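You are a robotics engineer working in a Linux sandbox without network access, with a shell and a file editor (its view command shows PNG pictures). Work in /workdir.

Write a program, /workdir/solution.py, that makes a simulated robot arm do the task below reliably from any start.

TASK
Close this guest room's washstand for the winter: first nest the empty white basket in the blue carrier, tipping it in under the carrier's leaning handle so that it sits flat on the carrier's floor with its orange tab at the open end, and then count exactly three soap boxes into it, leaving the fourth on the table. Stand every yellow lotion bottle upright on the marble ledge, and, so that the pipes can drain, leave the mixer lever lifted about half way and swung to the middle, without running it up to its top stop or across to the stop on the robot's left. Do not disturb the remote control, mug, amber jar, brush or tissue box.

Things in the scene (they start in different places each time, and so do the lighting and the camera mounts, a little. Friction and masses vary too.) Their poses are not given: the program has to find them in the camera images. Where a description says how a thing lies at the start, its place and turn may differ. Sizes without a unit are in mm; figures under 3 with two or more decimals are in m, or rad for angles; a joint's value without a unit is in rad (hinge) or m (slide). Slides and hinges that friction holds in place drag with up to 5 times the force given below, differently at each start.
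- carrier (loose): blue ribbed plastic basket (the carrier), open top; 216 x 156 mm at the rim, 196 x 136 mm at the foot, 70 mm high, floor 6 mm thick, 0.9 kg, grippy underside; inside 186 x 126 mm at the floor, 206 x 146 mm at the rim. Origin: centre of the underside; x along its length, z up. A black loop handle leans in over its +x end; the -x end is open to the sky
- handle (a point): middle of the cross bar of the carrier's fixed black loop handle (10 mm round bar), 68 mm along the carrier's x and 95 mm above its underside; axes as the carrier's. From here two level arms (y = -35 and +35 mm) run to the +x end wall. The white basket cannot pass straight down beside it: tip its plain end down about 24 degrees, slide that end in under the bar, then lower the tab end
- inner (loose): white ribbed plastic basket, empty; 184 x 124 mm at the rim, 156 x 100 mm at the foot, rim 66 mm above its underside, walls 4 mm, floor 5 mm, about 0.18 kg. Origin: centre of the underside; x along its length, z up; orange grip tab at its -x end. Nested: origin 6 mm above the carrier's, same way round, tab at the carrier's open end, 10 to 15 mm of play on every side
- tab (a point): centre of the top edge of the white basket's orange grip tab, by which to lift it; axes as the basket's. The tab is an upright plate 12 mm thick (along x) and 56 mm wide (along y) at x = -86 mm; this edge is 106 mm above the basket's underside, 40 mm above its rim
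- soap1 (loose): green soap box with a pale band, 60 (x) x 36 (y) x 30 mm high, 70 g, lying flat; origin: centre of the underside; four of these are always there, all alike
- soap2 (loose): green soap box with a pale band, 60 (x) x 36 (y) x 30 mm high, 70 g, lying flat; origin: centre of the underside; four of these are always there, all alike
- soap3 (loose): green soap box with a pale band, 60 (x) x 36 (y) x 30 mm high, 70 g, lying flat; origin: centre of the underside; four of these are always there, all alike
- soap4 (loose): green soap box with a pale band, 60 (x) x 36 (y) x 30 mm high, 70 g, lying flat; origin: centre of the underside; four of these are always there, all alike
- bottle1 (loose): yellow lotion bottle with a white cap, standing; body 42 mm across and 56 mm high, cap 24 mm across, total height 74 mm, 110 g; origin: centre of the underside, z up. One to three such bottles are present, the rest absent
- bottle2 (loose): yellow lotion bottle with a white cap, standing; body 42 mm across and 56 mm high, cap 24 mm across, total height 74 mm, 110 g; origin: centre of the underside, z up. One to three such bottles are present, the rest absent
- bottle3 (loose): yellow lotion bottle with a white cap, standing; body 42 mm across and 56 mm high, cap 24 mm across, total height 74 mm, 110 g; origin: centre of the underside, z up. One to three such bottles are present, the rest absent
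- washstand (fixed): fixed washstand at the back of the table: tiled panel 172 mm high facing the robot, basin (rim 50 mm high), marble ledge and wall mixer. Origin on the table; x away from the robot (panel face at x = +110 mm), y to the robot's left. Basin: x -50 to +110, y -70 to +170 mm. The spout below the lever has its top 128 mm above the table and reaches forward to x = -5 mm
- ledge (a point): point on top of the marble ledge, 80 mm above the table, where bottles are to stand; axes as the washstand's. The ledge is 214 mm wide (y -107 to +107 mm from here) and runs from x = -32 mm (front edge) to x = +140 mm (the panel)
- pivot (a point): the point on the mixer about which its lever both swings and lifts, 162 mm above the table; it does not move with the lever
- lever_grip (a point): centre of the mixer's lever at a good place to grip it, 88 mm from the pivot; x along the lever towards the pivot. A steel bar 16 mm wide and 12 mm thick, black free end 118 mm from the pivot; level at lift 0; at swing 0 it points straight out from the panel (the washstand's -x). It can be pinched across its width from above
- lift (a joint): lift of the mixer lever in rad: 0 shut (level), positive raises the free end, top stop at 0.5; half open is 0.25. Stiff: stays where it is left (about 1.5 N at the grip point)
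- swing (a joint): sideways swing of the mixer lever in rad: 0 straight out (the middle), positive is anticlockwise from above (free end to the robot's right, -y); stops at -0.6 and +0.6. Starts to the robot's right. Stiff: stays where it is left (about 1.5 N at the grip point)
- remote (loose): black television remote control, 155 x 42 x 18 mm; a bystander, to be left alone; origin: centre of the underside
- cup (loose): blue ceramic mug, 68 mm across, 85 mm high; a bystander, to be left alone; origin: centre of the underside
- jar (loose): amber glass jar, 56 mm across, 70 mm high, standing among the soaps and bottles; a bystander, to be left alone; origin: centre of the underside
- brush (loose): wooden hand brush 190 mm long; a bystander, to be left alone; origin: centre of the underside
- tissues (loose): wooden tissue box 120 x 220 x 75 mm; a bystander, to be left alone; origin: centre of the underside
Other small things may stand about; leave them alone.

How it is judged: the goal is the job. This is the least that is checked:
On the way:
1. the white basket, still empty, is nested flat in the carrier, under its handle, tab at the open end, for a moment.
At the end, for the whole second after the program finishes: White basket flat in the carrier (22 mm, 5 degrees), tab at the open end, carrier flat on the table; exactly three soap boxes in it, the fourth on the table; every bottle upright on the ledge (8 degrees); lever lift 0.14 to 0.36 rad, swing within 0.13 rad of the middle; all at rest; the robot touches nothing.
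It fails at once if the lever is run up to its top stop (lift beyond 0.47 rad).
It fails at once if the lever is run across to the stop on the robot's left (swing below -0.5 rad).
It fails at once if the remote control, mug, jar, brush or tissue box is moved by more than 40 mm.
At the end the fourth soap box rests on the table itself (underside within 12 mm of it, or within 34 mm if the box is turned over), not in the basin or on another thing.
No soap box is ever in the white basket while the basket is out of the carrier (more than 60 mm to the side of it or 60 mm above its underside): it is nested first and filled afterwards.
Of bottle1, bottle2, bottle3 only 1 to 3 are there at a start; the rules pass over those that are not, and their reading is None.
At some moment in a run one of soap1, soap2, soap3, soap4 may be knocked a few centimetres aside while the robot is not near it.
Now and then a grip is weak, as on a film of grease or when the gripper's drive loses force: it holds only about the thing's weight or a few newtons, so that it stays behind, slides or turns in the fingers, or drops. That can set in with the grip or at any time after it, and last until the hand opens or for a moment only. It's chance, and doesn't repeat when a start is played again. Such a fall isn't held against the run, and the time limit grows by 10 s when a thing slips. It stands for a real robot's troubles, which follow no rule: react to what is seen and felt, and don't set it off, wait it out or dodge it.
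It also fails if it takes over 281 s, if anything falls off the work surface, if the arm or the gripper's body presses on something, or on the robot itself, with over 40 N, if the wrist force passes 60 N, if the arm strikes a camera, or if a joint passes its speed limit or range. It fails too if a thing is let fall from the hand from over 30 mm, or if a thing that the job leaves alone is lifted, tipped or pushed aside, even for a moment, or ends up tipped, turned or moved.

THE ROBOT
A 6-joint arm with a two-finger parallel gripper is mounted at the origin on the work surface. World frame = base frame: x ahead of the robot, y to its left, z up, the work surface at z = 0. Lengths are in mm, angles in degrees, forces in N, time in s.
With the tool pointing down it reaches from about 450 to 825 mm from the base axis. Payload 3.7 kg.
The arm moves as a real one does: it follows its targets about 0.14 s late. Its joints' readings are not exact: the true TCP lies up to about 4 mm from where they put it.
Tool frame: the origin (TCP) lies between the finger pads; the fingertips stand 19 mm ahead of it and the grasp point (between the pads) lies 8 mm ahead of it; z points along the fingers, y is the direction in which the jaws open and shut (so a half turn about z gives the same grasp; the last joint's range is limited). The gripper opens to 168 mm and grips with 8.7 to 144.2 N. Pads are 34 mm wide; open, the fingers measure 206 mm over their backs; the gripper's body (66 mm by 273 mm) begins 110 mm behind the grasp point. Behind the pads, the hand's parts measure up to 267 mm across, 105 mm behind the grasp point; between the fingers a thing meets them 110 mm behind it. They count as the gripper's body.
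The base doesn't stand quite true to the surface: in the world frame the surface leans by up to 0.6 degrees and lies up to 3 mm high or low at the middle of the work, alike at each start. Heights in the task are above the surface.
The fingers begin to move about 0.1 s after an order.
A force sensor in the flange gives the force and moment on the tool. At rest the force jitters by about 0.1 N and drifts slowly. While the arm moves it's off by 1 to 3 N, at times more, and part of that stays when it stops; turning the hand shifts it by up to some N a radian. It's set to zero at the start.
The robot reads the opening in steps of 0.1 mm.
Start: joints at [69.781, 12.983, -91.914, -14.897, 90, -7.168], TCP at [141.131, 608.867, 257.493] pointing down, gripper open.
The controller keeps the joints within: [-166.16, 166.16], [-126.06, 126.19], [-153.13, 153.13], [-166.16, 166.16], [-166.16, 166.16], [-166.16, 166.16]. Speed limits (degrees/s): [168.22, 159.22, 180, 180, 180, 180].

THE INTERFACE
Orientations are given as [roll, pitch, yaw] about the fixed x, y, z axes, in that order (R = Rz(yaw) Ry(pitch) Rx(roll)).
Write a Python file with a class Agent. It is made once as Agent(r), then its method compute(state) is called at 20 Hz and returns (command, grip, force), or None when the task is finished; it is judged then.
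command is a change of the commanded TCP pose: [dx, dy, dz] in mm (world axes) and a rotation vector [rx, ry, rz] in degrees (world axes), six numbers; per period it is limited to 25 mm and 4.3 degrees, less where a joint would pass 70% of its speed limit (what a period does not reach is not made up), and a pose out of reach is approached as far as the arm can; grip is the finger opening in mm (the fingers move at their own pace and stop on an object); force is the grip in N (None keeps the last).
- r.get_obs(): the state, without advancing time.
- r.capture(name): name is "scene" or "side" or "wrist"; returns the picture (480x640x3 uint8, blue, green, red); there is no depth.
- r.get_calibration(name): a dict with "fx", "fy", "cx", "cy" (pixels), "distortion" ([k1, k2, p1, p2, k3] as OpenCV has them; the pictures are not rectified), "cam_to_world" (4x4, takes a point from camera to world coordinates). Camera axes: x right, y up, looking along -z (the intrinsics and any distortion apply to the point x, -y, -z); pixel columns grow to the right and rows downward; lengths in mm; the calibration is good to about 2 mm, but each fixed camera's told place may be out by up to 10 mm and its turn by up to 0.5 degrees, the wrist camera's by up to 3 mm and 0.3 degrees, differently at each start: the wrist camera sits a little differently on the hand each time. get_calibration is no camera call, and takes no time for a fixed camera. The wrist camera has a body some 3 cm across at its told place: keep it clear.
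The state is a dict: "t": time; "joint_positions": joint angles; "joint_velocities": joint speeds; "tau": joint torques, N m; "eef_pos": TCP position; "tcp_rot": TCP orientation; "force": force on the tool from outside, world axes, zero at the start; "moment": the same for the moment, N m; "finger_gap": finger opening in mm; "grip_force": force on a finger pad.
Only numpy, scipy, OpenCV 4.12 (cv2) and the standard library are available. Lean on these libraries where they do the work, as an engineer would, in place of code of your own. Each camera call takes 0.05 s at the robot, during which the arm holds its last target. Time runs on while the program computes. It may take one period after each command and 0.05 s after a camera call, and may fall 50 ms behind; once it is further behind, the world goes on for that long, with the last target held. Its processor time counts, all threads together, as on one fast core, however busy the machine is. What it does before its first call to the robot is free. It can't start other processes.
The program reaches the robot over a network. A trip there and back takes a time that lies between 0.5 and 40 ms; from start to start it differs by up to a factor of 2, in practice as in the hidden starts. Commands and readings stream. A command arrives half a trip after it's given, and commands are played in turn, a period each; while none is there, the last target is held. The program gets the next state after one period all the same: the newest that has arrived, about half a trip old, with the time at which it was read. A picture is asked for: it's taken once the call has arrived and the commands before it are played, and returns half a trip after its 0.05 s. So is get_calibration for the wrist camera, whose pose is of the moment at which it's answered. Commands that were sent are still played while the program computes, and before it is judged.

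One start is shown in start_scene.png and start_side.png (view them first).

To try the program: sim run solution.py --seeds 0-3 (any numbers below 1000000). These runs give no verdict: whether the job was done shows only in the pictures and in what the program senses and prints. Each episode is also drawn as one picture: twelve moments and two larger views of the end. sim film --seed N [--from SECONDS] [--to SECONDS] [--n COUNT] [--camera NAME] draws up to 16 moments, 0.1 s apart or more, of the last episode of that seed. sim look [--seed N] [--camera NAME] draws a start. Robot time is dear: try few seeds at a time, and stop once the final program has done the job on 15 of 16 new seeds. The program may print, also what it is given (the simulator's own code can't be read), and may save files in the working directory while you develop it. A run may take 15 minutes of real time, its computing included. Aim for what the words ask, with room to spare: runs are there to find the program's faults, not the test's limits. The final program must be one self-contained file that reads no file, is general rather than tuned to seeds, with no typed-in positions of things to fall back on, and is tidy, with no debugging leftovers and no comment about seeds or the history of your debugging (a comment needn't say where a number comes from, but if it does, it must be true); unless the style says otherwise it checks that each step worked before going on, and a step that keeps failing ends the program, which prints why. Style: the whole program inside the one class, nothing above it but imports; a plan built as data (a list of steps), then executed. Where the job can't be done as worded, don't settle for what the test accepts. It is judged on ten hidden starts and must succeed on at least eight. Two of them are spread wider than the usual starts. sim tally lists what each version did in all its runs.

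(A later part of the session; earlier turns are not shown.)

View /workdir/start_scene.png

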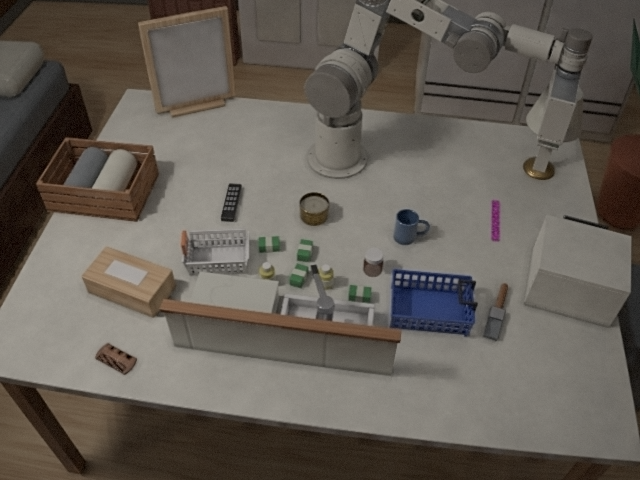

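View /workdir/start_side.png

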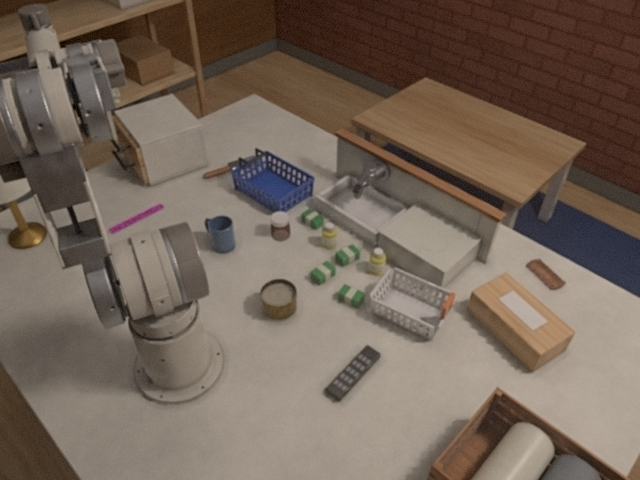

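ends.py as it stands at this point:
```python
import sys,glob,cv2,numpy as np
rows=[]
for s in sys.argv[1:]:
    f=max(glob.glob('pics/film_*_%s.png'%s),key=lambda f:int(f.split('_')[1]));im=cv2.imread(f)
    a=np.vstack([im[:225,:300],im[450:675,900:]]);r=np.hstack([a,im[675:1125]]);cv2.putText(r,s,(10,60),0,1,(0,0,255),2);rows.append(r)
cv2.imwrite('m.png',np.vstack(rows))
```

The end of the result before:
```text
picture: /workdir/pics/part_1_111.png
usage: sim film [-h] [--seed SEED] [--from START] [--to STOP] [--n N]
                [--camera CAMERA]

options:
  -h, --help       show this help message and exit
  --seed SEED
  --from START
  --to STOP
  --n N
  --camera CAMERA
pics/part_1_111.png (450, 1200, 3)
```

```bash
cd /workdir && cat > df.py <<'E'
import subprocess,sys,cv2,numpy as np
rows=[]
for s in sys.argv[1:]:
    o=subprocess.run(f'sim film --seed {s} --n 2 --camera side',shell=True,capture_output=True,text=True).stdout
    im=cv2.imread(o.split()[-1]).astype('f4');a,b=im[:,:600],im[:,600:]
    d=cv2.GaussianBlur(b,(0,0),.8)-cv2.GaussianBlur(a,(0,0),.8)
    rows.append(cv2.resize((128+3*d).clip(0,255).astype('u1')[130:440,100:600],None,fx=1.6,fy=1.6));cv2.putText(rows[-1],s,(10,30),0,1,(0,0,255),2)
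if len(rows)%2: rows.append(rows[0]*0)
cv2.imwrite('m.png',np.vstack([np.hstack(rows[i:i+2]) for i in range(0,len(rows),2)]))
E
python3 df.py 104 105 106 107 108 109 110 111
```

View /workdir/m.png

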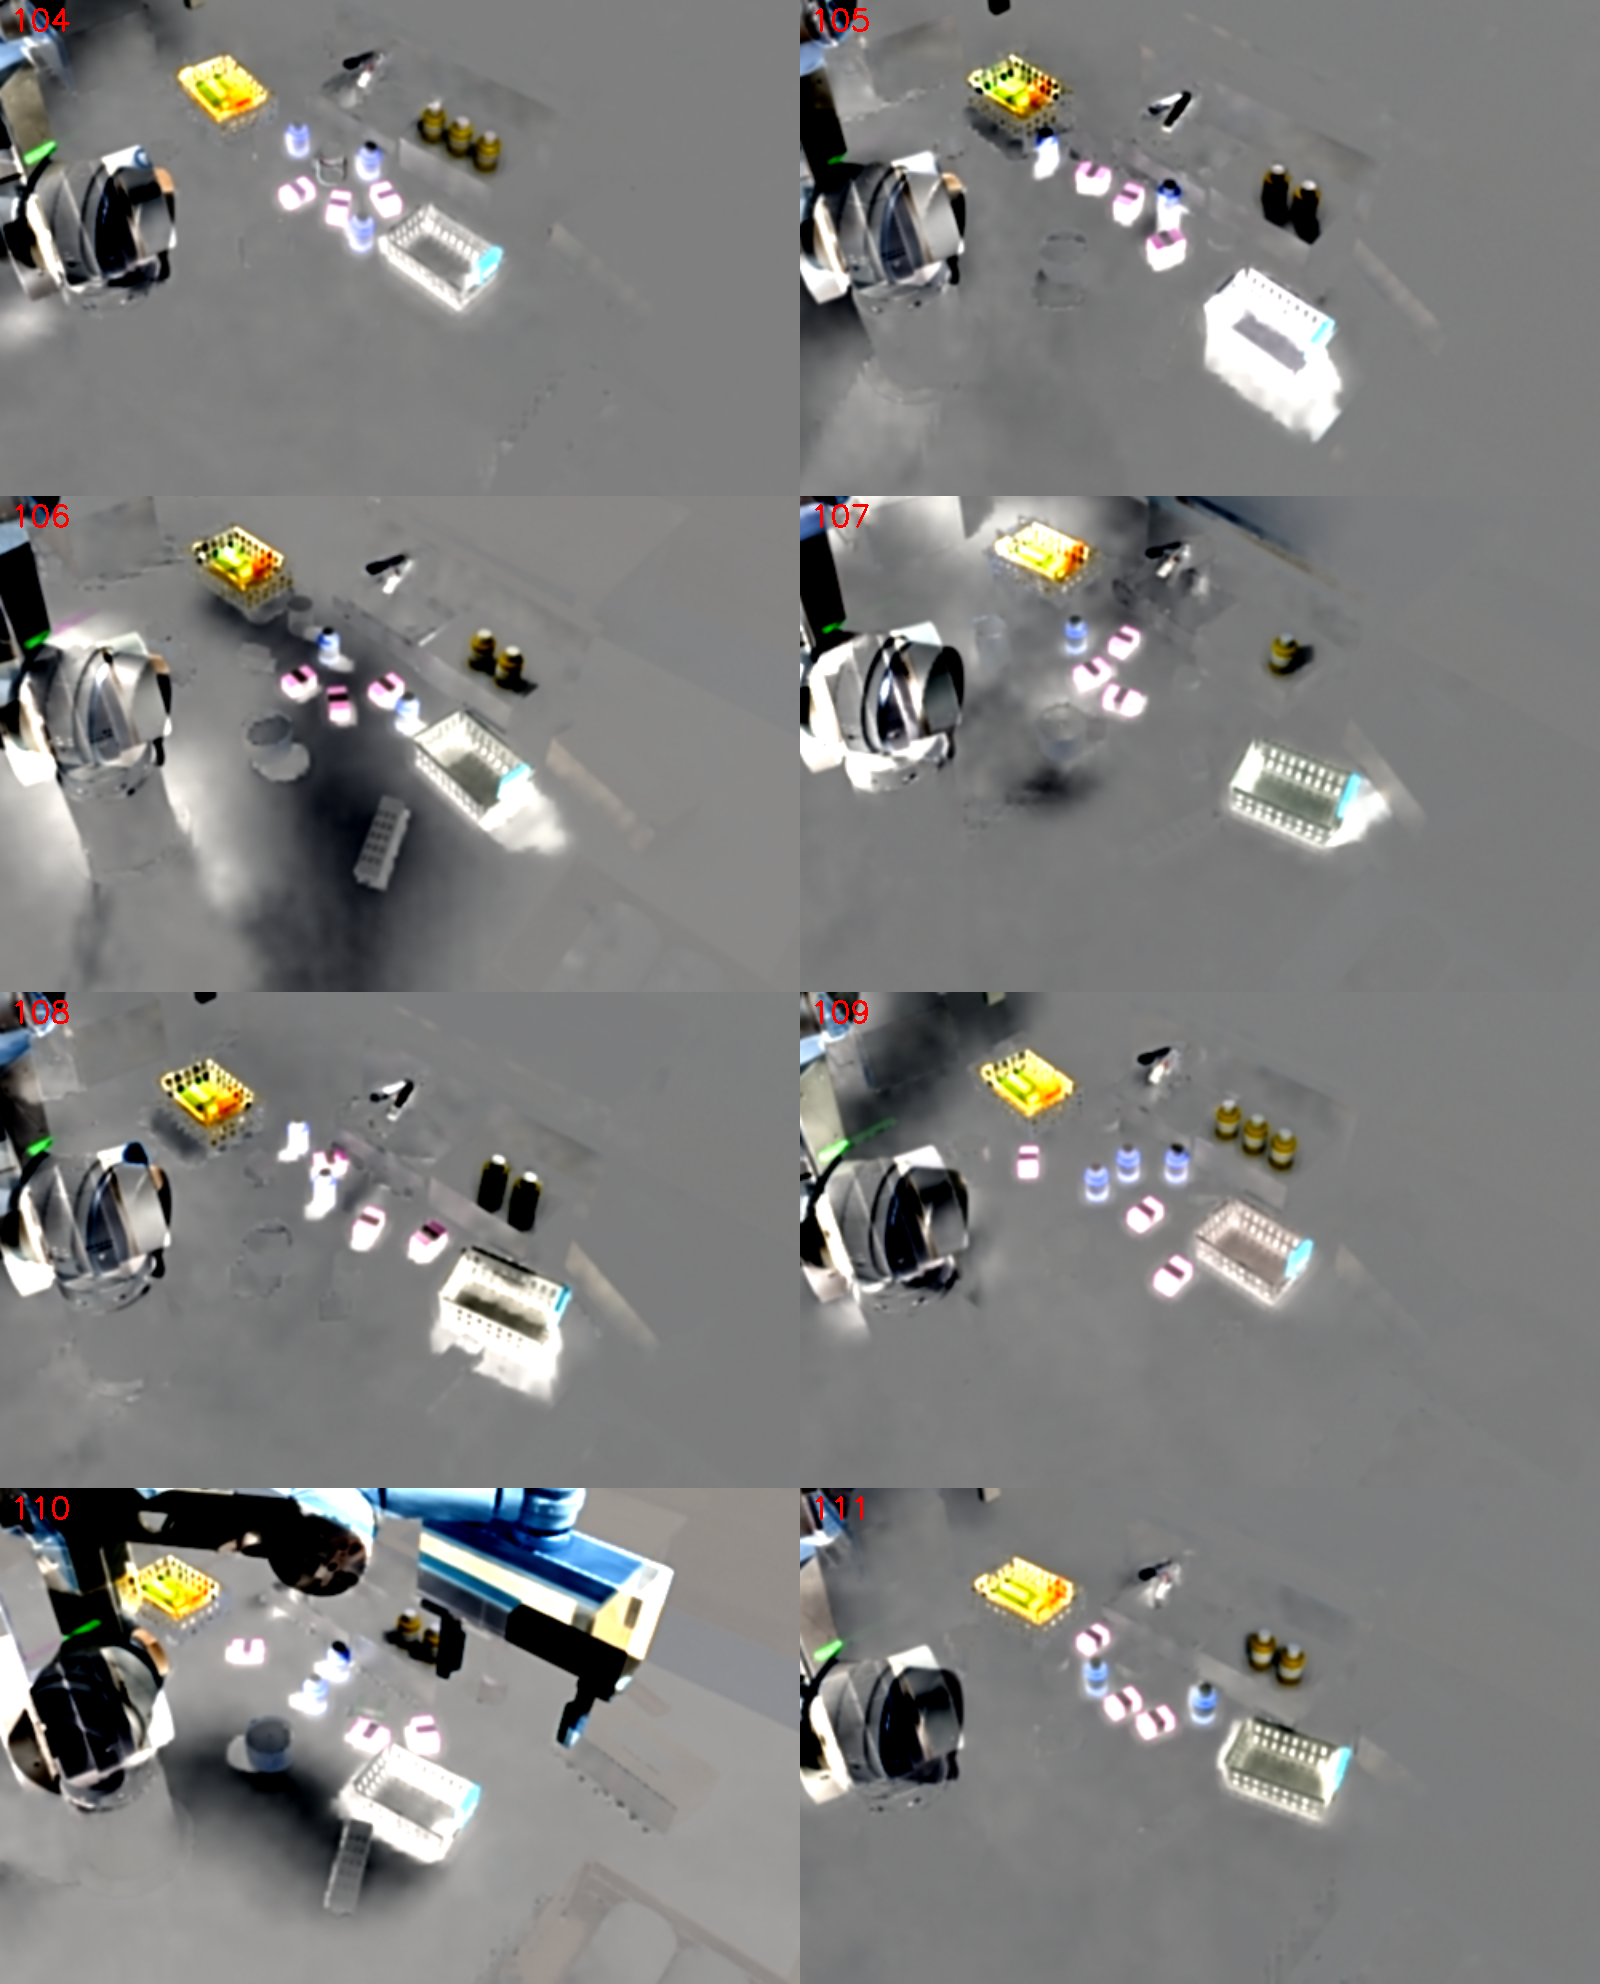

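```bash
cd /workdir && cat > df2.py <<'E'
import subprocess,sys,cv2,numpy as np
ts=[0,44,66,88,108,124,139,155,180];F=[]
for t0,t1 in zip(ts,ts[1:]):
    o=subprocess.run(f'sim film --seed 104 --from {t0} --to {t1} --n 2 --camera side',shell=True,capture_output=True,text=True).stdout
    im=cv2.imread(o.split()[-1]).astype('f4');a,b=im[:,:600],im[:,600:]
    d=cv2.GaussianBlur(b,(0,0),.8)-cv2.GaussianBlur(a,(0,0),.8)
    F.append(cv2.resize((128+3*d).clip(0,255).astype('u1')[190:290,250:370],None,fx=3,fy=3));cv2.putText(F[-1],f'{t0}-{t1}',(10,30),0,1,(0,0,255),2)
cv2.imwrite('m.png',np.vstack([np.hstack(F[i:i+4]) for i in (0,4)]))
E
python3 df2.py
```

View /workdir/m.png

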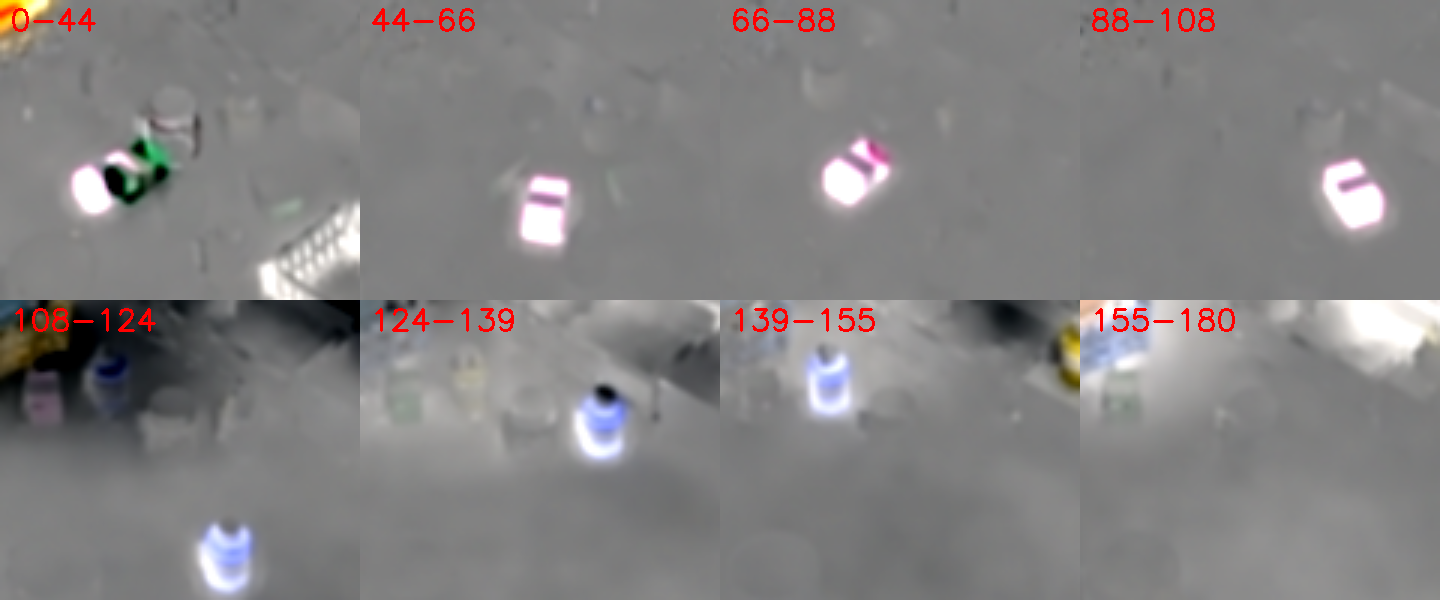

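```bash
cd /workdir && sim film --seed 104 --from 0 --to 45 --n 16 --camera side | awk '{print $NF}' | xargs -I{} cp {} m.png
```

View /workdir/m.png

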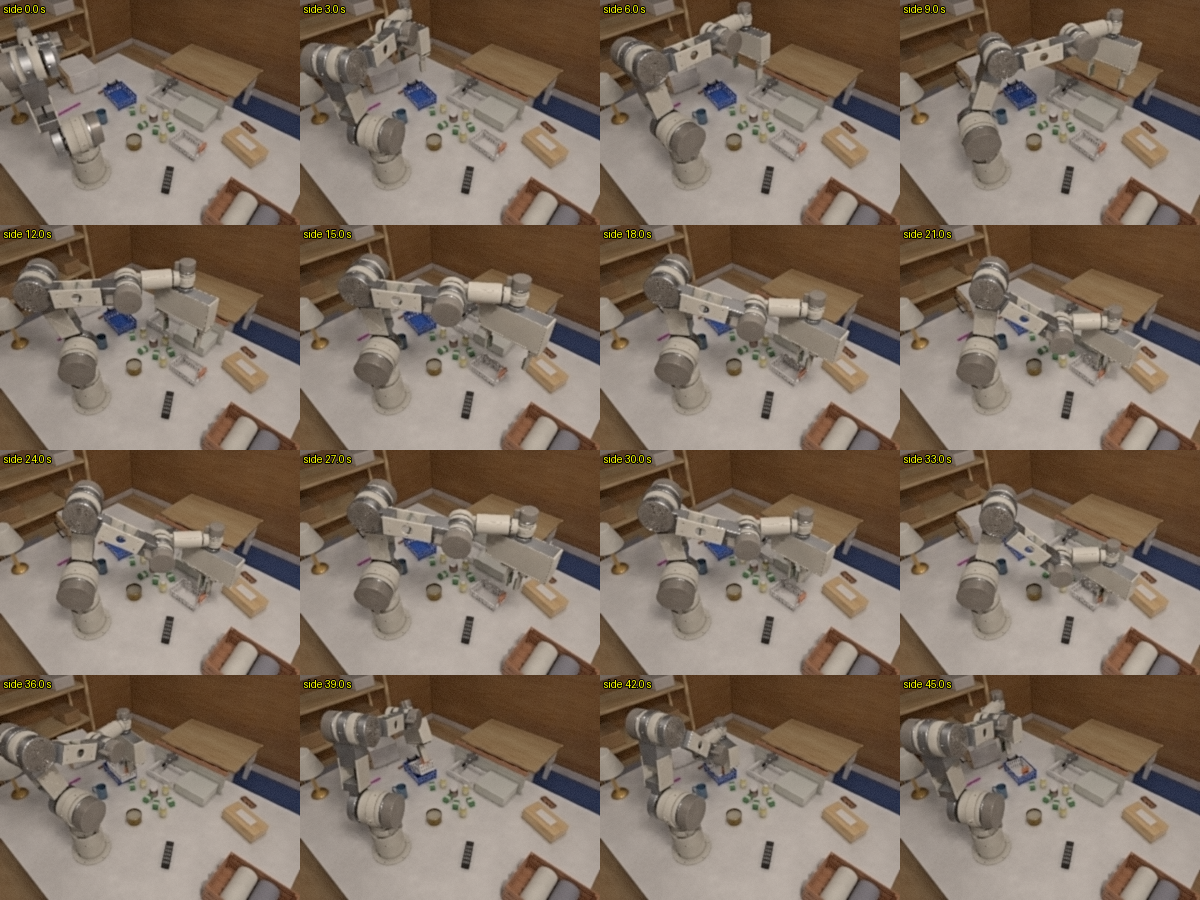

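```bash
cd /workdir && cat > df3.py <<'E'
import subprocess,cv2,numpy as np
F=[]
for t0,t1 in ((9,15),(18,21),(24,27),(30,33),(34,36),(37,39),(41,44)):
    o=subprocess.run(f'sim film --seed 104 --from {t0} --to {t1} --n 2 --camera scene',shell=True,capture_output=True,text=True).stdout
    im=cv2.imread(o.split()[-1])
    for t,p in ((t0,im[:,:600]),(t1,im[:,600:])):
        F.append(cv2.resize(p[180:300,220:400],None,fx=2.2,fy=2.2,interpolation=cv2.INTER_CUBIC));cv2.putText(F[-1],str(t),(10,30),0,1,(0,0,255),2)
F+=[F[0]*0]*2
cv2.imwrite('m.png',np.vstack([np.hstack(F[i:i+4]) for i in (0,4,8,12)]))
E
python3 df3.py
```

View /workdir/m.png

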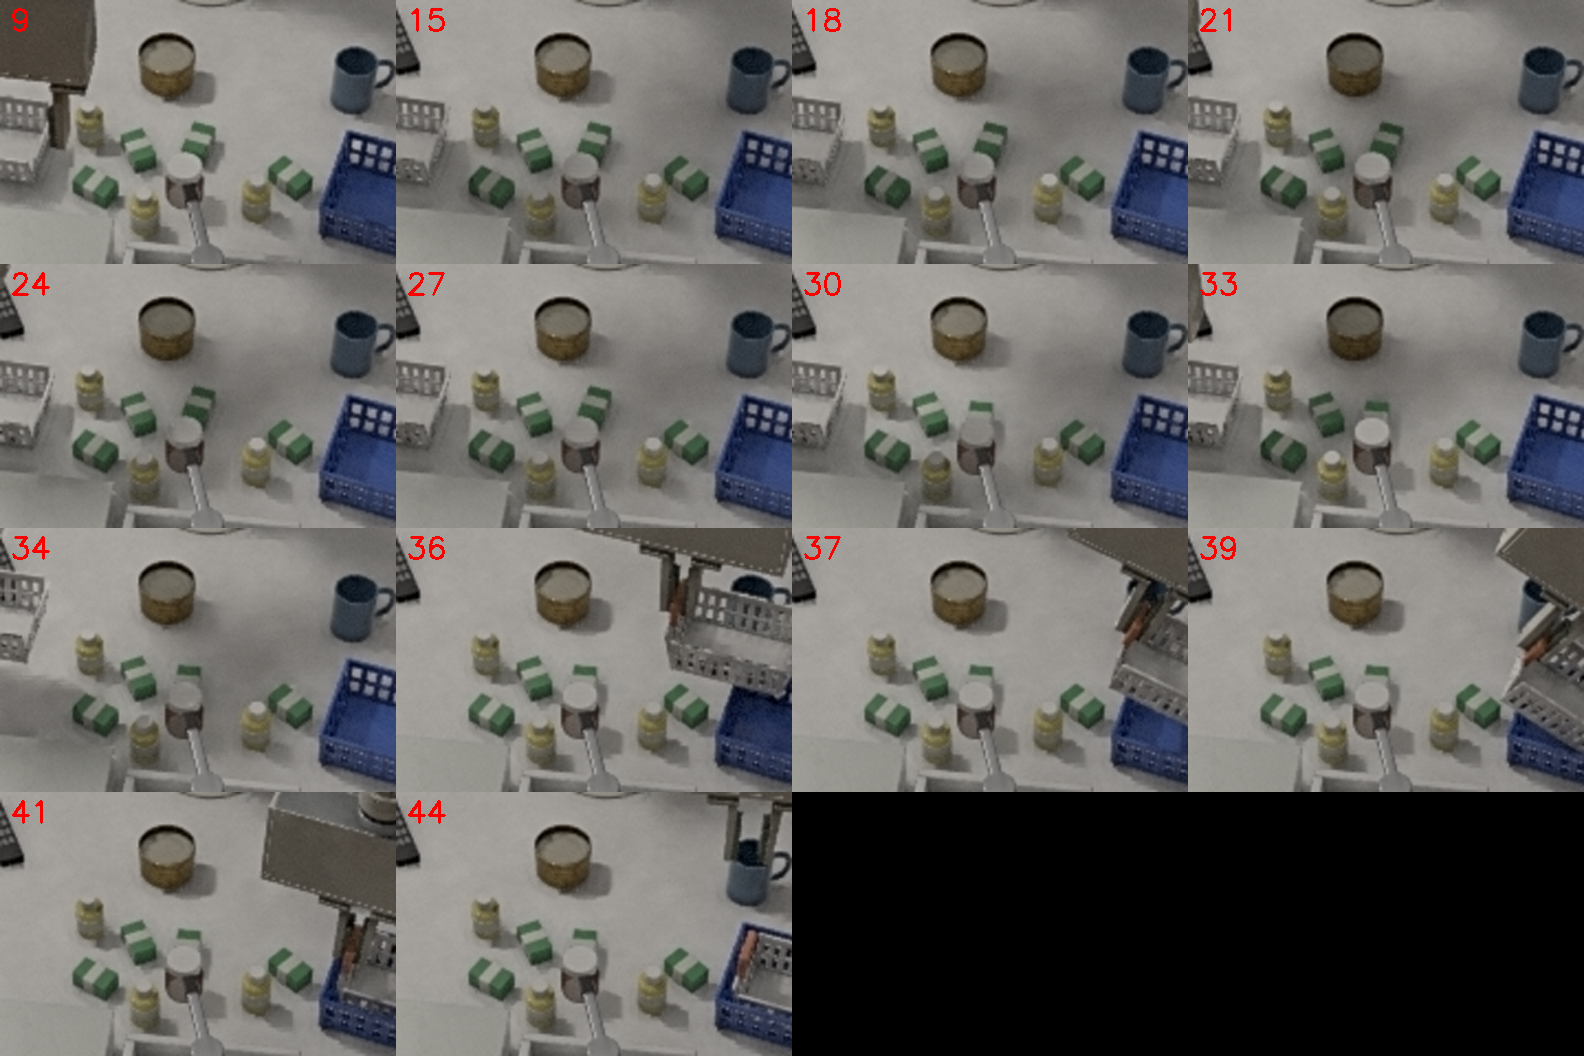

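```bash
cd /workdir && sim run solution.py --seeds 112-115; python3 ends.py 112 113 114 115; sim tally | tail -1
```

View /workdir/m.png

```text
seed 112: ran (155.33 s, 7.5 s of it while the program computed)
  peaks (forces smoothed over 0.04 s; joint_speed as a share of its limit): {'wrist_N': 27.16, 'joint_speed': 0.58}
  printed:
      12.9 s  survey the table: done
      35.0 s  nest the basket: done
      56.7 s  count soap 1 into the basket: done
      78.3 s  count soap 2 into the basket: done
      98.4 s  count soap 3 into the basket: done
     113.9 s  stand the bottles on the ledge: more to do
     128.8 s  stand the bottles on the ledge: done
     139.9 s  set the lever: done
     152.8 s  look the work over: done
     152.8 s  the job is done
seed 113: ran (180.89 s, 9.03 s of it while the program computed)
  peaks (forces smoothed over 0.04 s; joint_speed as a share of its limit): {'wrist_N': 27.62, 'joint_speed': 0.48}
  printed:
      13.0 s  survey the table: done
      34.8 s  nest the basket: done
      43.4 s  count soap 1 into the basket: the grip gave way
      55.4 s  count soap 1 into the basket: the grip gave way
      81.6 s  count soap 1 into the basket: done
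     102.2 s  count soap 2 into the basket: done
     122.9 s  count soap 3 into the basket: done
     138.5 s  stand the bottles on the ledge: more to do
     154.1 s  stand the bottles on the ledge: done
     165.4 s  set the lever: done
     178.2 s  look the work over: done
     178.2 s  the job is done
seed 114: ran (158.02 s, 8.16 s of it while the program computed)
  peaks (forces smoothed over 0.04 s; joint_speed as a share of its limit): {'wrist_N': 25.71, 'joint_speed': 0.46}
  printed:
      13.1 s  survey the table: done
      34.7 s  nest the basket: done
      56.9 s  count soap 1 into the basket: done
      79.4 s  count soap 2 into the basket: done
     100.0 s  count soap 3 into the basket: done
     115.8 s  stand the bottles on the ledge: more to do
     131.4 s  stand the bottles on the ledge: done
     142.6 s  set the lever: done
     155.4 s  look the work over: done
     155.4 s  the job is done
seed 115: ran (157.78 s, 7.35 s of it while the program computed)
  peaks (forces smoothed over 0.04 s; joint_speed as a share of its limit): {'wrist_N': 24.61, 'joint_speed': 0.52}
  printed:
      13.3 s  survey the table: done
      34.9 s  nest the basket: done
      56.5 s  count soap 1 into the basket: done
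      80.3 s  count soap 2 into the basket: done
     101.0 s  count soap 3 into the basket: done
     116.4 s  stand the bottles on the ledge: more to do
     131.4 s  stand the bottles on the ledge: done
     142.4 s  set the lever: done
     155.4 s  look the work over: done
     155.4 s  the job is done
seed 112 drawn, picture: /workdir/pics/film_52_112.png
seed 113 drawn, picture: /workdir/pics/film_52_113.png
seed 114 drawn, picture: /workdir/pics/film_52_114.png
seed 115 drawn, picture: /workdir/pics/film_52_115.png
4 run
version 15, solution.py as it stands: 12 runs, on seeds 104-115; peak wrist force 31 N, highest fall 0 mm, largest shift of a thing to be left alone 3 mm
```

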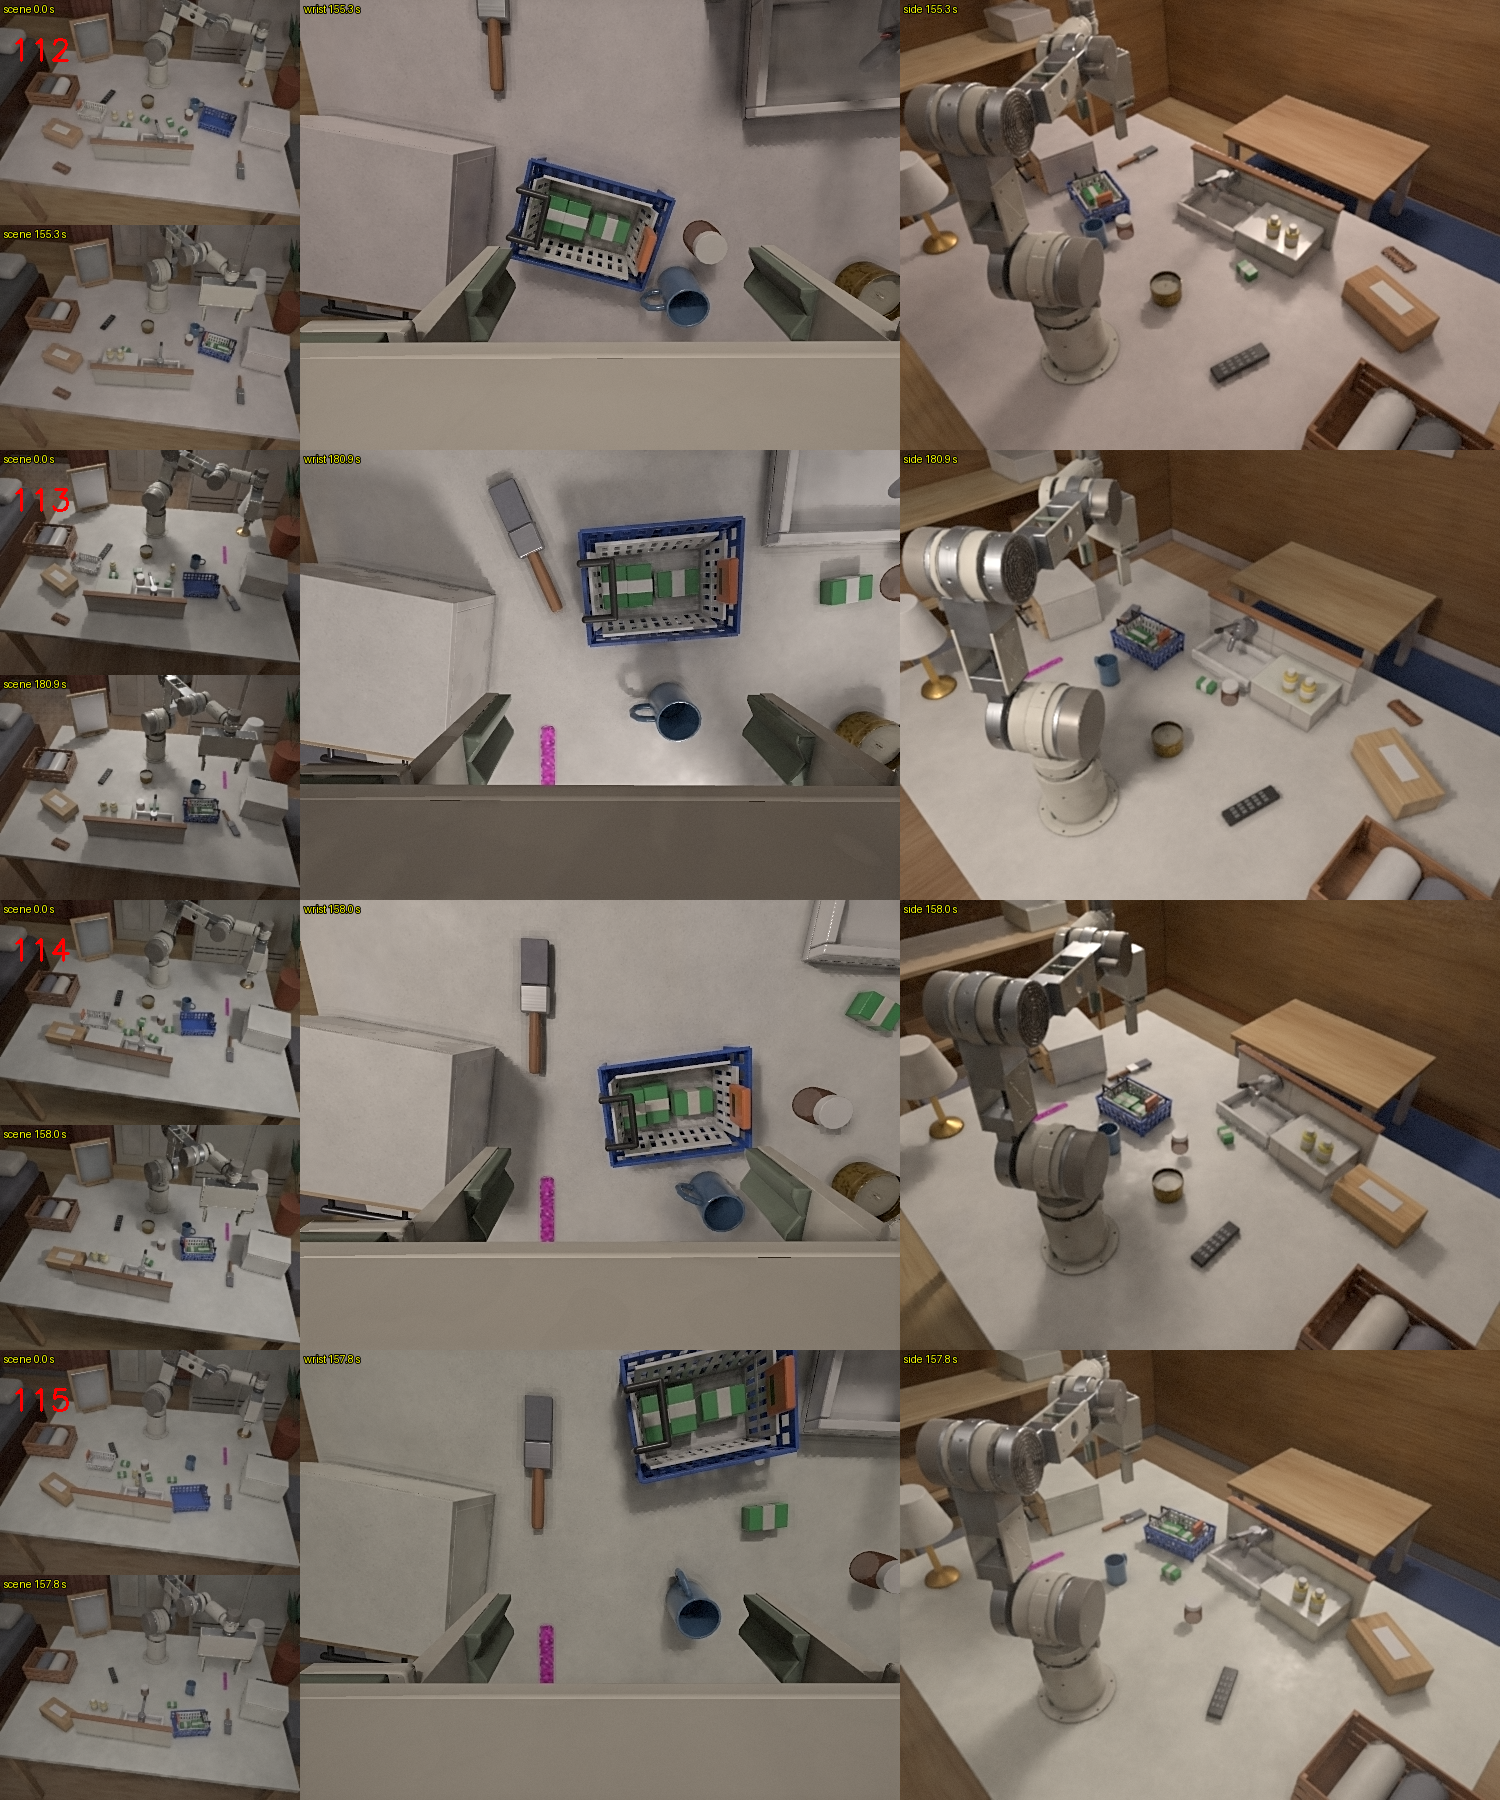

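```bash
cd /workdir && sim run solution.py --seeds 116-119; python3 ends.py 116 117 118 119; sim tally | tail -1
```

View /workdir/m.png

```text
seed 116: ran (141.12 s, 7.32 s of it while the program computed)
  peaks (forces smoothed over 0.04 s; joint_speed as a share of its limit): {'wrist_N': 23.98, 'joint_speed': 0.55}
  printed:
      13.3 s  survey the table: done
      35.1 s  nest the basket: done
      56.7 s  count soap 1 into the basket: done
      79.6 s  count soap 2 into the basket: done
      97.4 s  count soap 3 into the basket: done
     113.8 s  stand the bottles on the ledge: done
     125.4 s  set the lever: done
     138.7 s  look the work over: done
     138.7 s  the job is done
seed 117: ran (184.13 s, 8.54 s of it while the program computed)
  peaks (forces smoothed over 0.04 s; joint_speed as a share of its limit): {'wrist_N': 24.3, 'joint_speed': 0.45}
  printed:
      13.2 s  survey the table: done
      22.3 s  nest the basket: the grip gave way
      45.4 s  nest the basket: done
      67.8 s  count soap 1 into the basket: done
      91.2 s  count soap 2 into the basket: done
     109.8 s  count soap 3 into the basket: done
     125.2 s  stand the bottles on the ledge: more to do
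     141.5 s  stand the bottles on the ledge: more to do
     157.1 s  stand the bottles on the ledge: done
     168.4 s  set the lever: done
     181.6 s  look the work over: done
     181.6 s  the job is done
seed 118: ran (197.77 s, 9.32 s of it while the program computed)
  peaks (forces smoothed over 0.04 s; joint_speed as a share of its limit): {'wrist_N': 28.34, 'joint_speed': 0.47}
  printed:
      13.1 s  survey the table: done
      34.5 s  nest the basket: done
      51.5 s  count soap 1 into the basket: more to do
      72.1 s  count soap 1 into the basket: done
      94.9 s  count soap 2 into the basket: done
     114.0 s  count soap 3 into the basket: done
     121.3 s  stand the bottles on the ledge: the grip gave way
     140.6 s  stand the bottles on the ledge: more to do
     155.8 s  stand the bottles on the ledge: more to do
     170.5 s  stand the bottles on the ledge: done
     182.1 s  set the lever: done
     195.1 s  look the work over: done
     195.1 s  the job is done
seed 119: ran (154.99 s, 7.91 s of it while the program computed)
  peaks (forces smoothed over 0.04 s; joint_speed as a share of its limit): {'wrist_N': 28.07, 'joint_speed': 0.46}
  printed:
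      13.3 s  survey the table: done
      34.8 s  nest the basket: done
      56.8 s  count soap 1 into the basket: done
      78.9 s  count soap 2 into the basket: done
      98.0 s  count soap 3 into the basket: done
     113.1 s  stand the bottles on the ledge: more to do
     127.8 s  stand the bottles on the ledge: done
     139.1 s  set the lever: done
     152.4 s  look the work over: done
     152.4 s  the job is done
seed 116 drawn, picture: /workdir/pics/film_56_116.png
seed 117 drawn, picture: /workdir/pics/film_56_117.png
seed 118 drawn, picture: /workdir/pics/film_56_118.png
seed 119 drawn, picture: /workdir/pics/film_56_119.png
4 run
version 15, solution.py as it stands: 16 runs, on seeds 104-119; peak wrist force 31 N, highest fall 0 mm, largest shift of a thing to be left alone 3 mm
```

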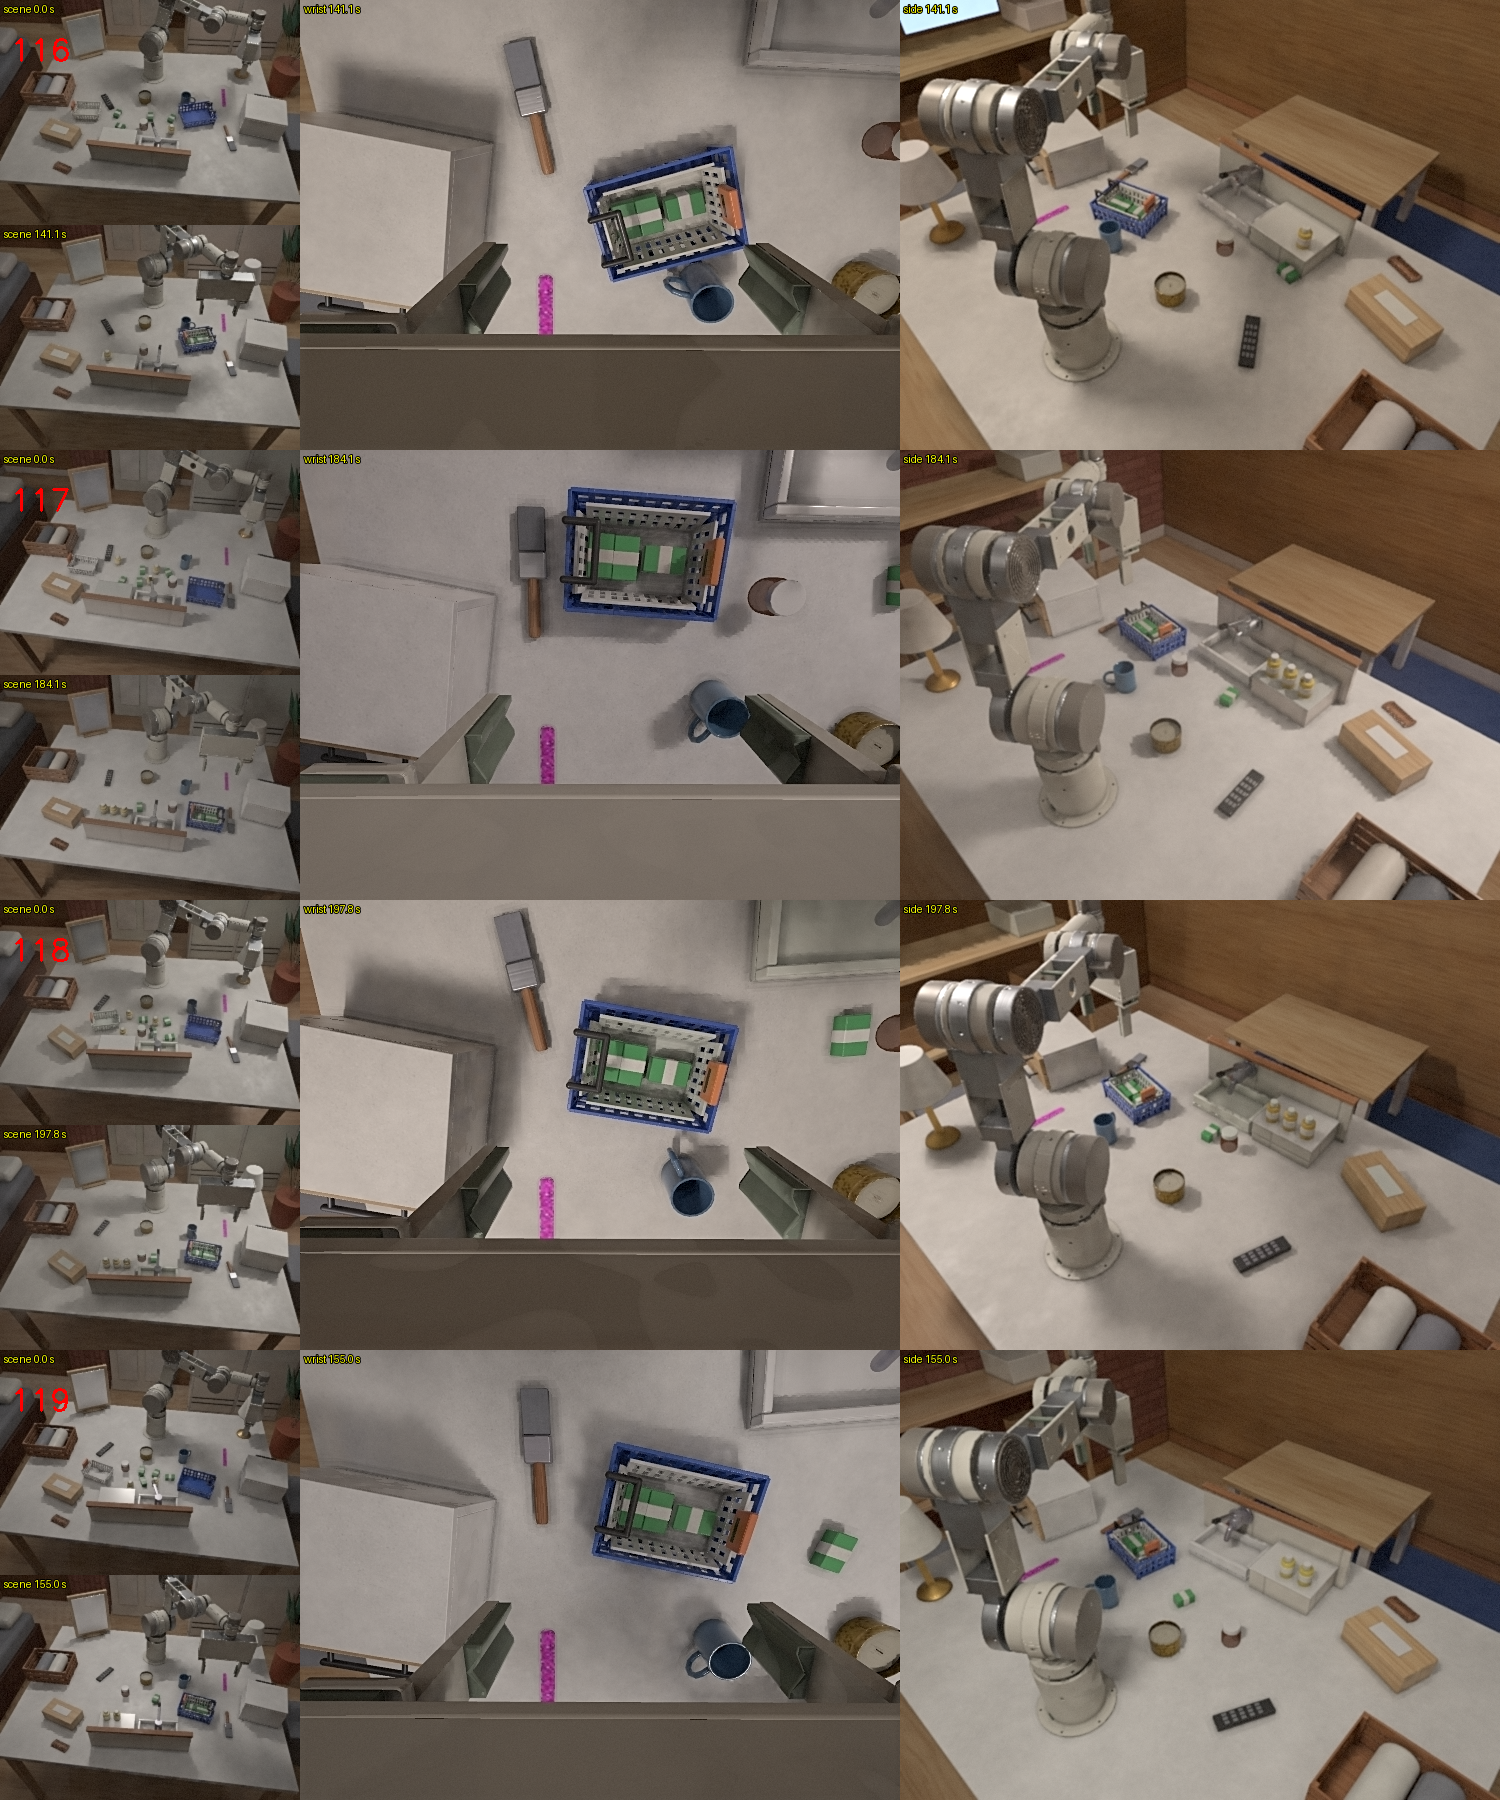

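```bash
cd /workdir && python3 - <<'E'
import subprocess,cv2,numpy as np
R=[]
for s,a,b in ((111,56,79),(118,35,52)):
    o=subprocess.run(f'sim film --seed {s} --from {a} --to {b} --n 12 --camera wrist',shell=True,capture_output=True,text=True).stdout
    R.append(cv2.imread(o.split()[-1]))
cv2.imwrite('m.png',np.vstack(R))
E
head -9 solution.py; grep -niE "seed|debug|open\(|todo" solution.py; grep -c print solution.py; wc -l solution.py
```

View /workdir/m.png

```text
from itertools import product
from types import SimpleNamespace as Record

import cv2
import numpy as np
from scipy.optimize import least_squares
from scipy.spatial.transform import Rotation


5
1202 solution.py
```

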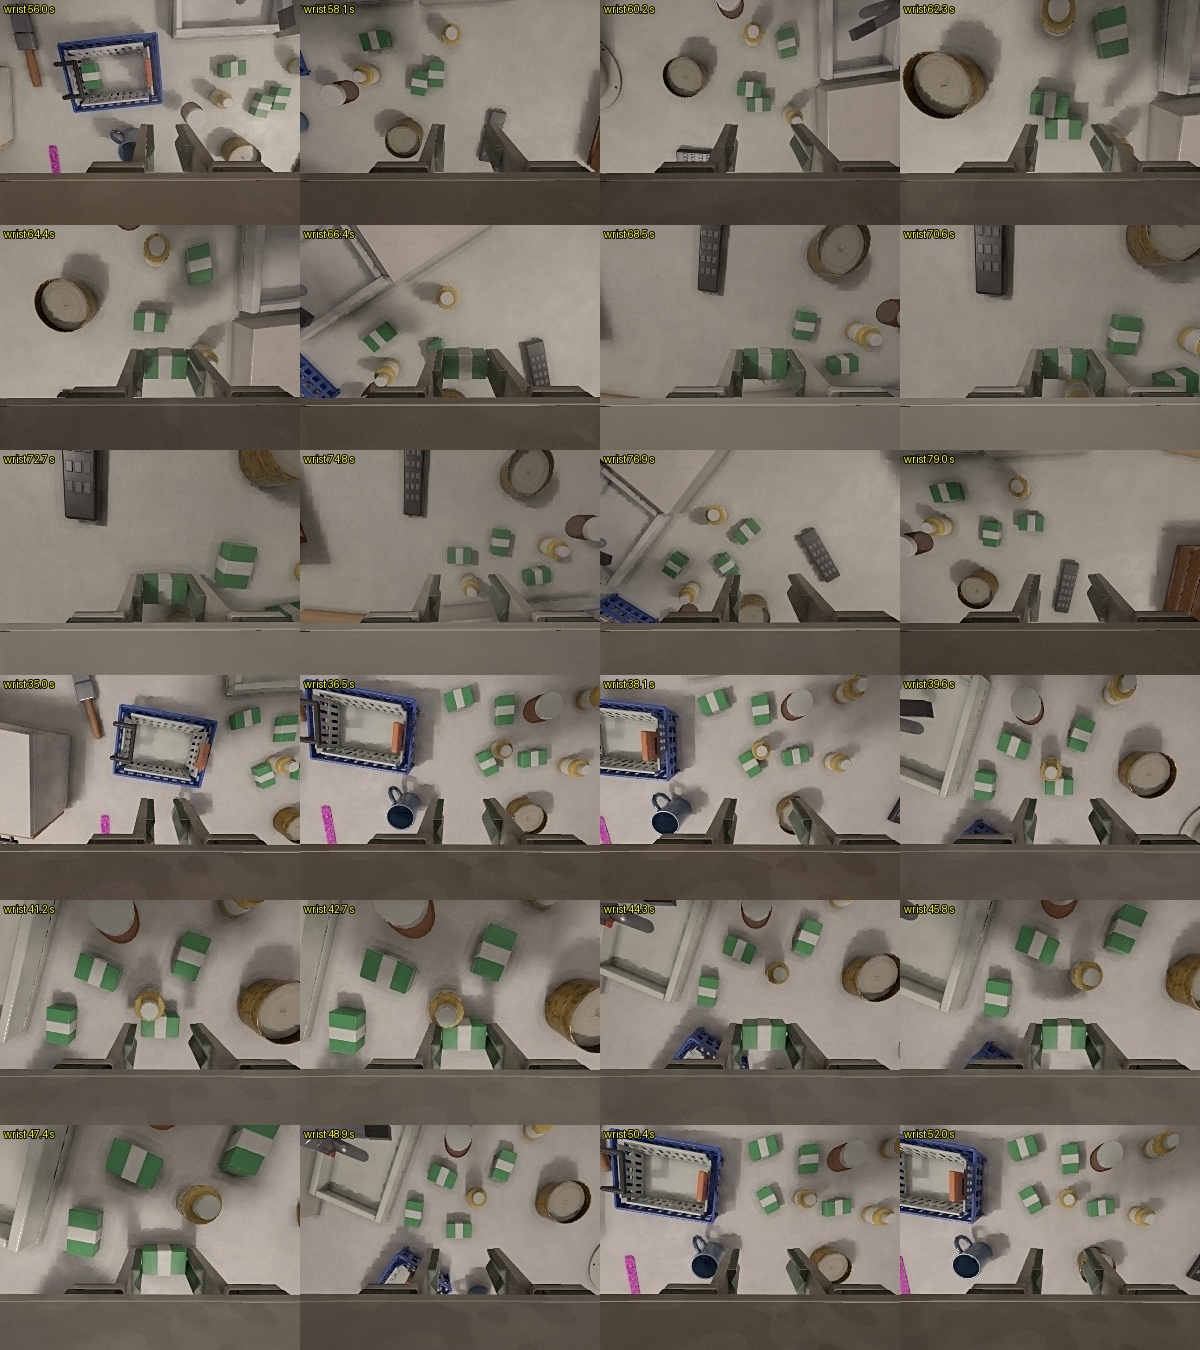

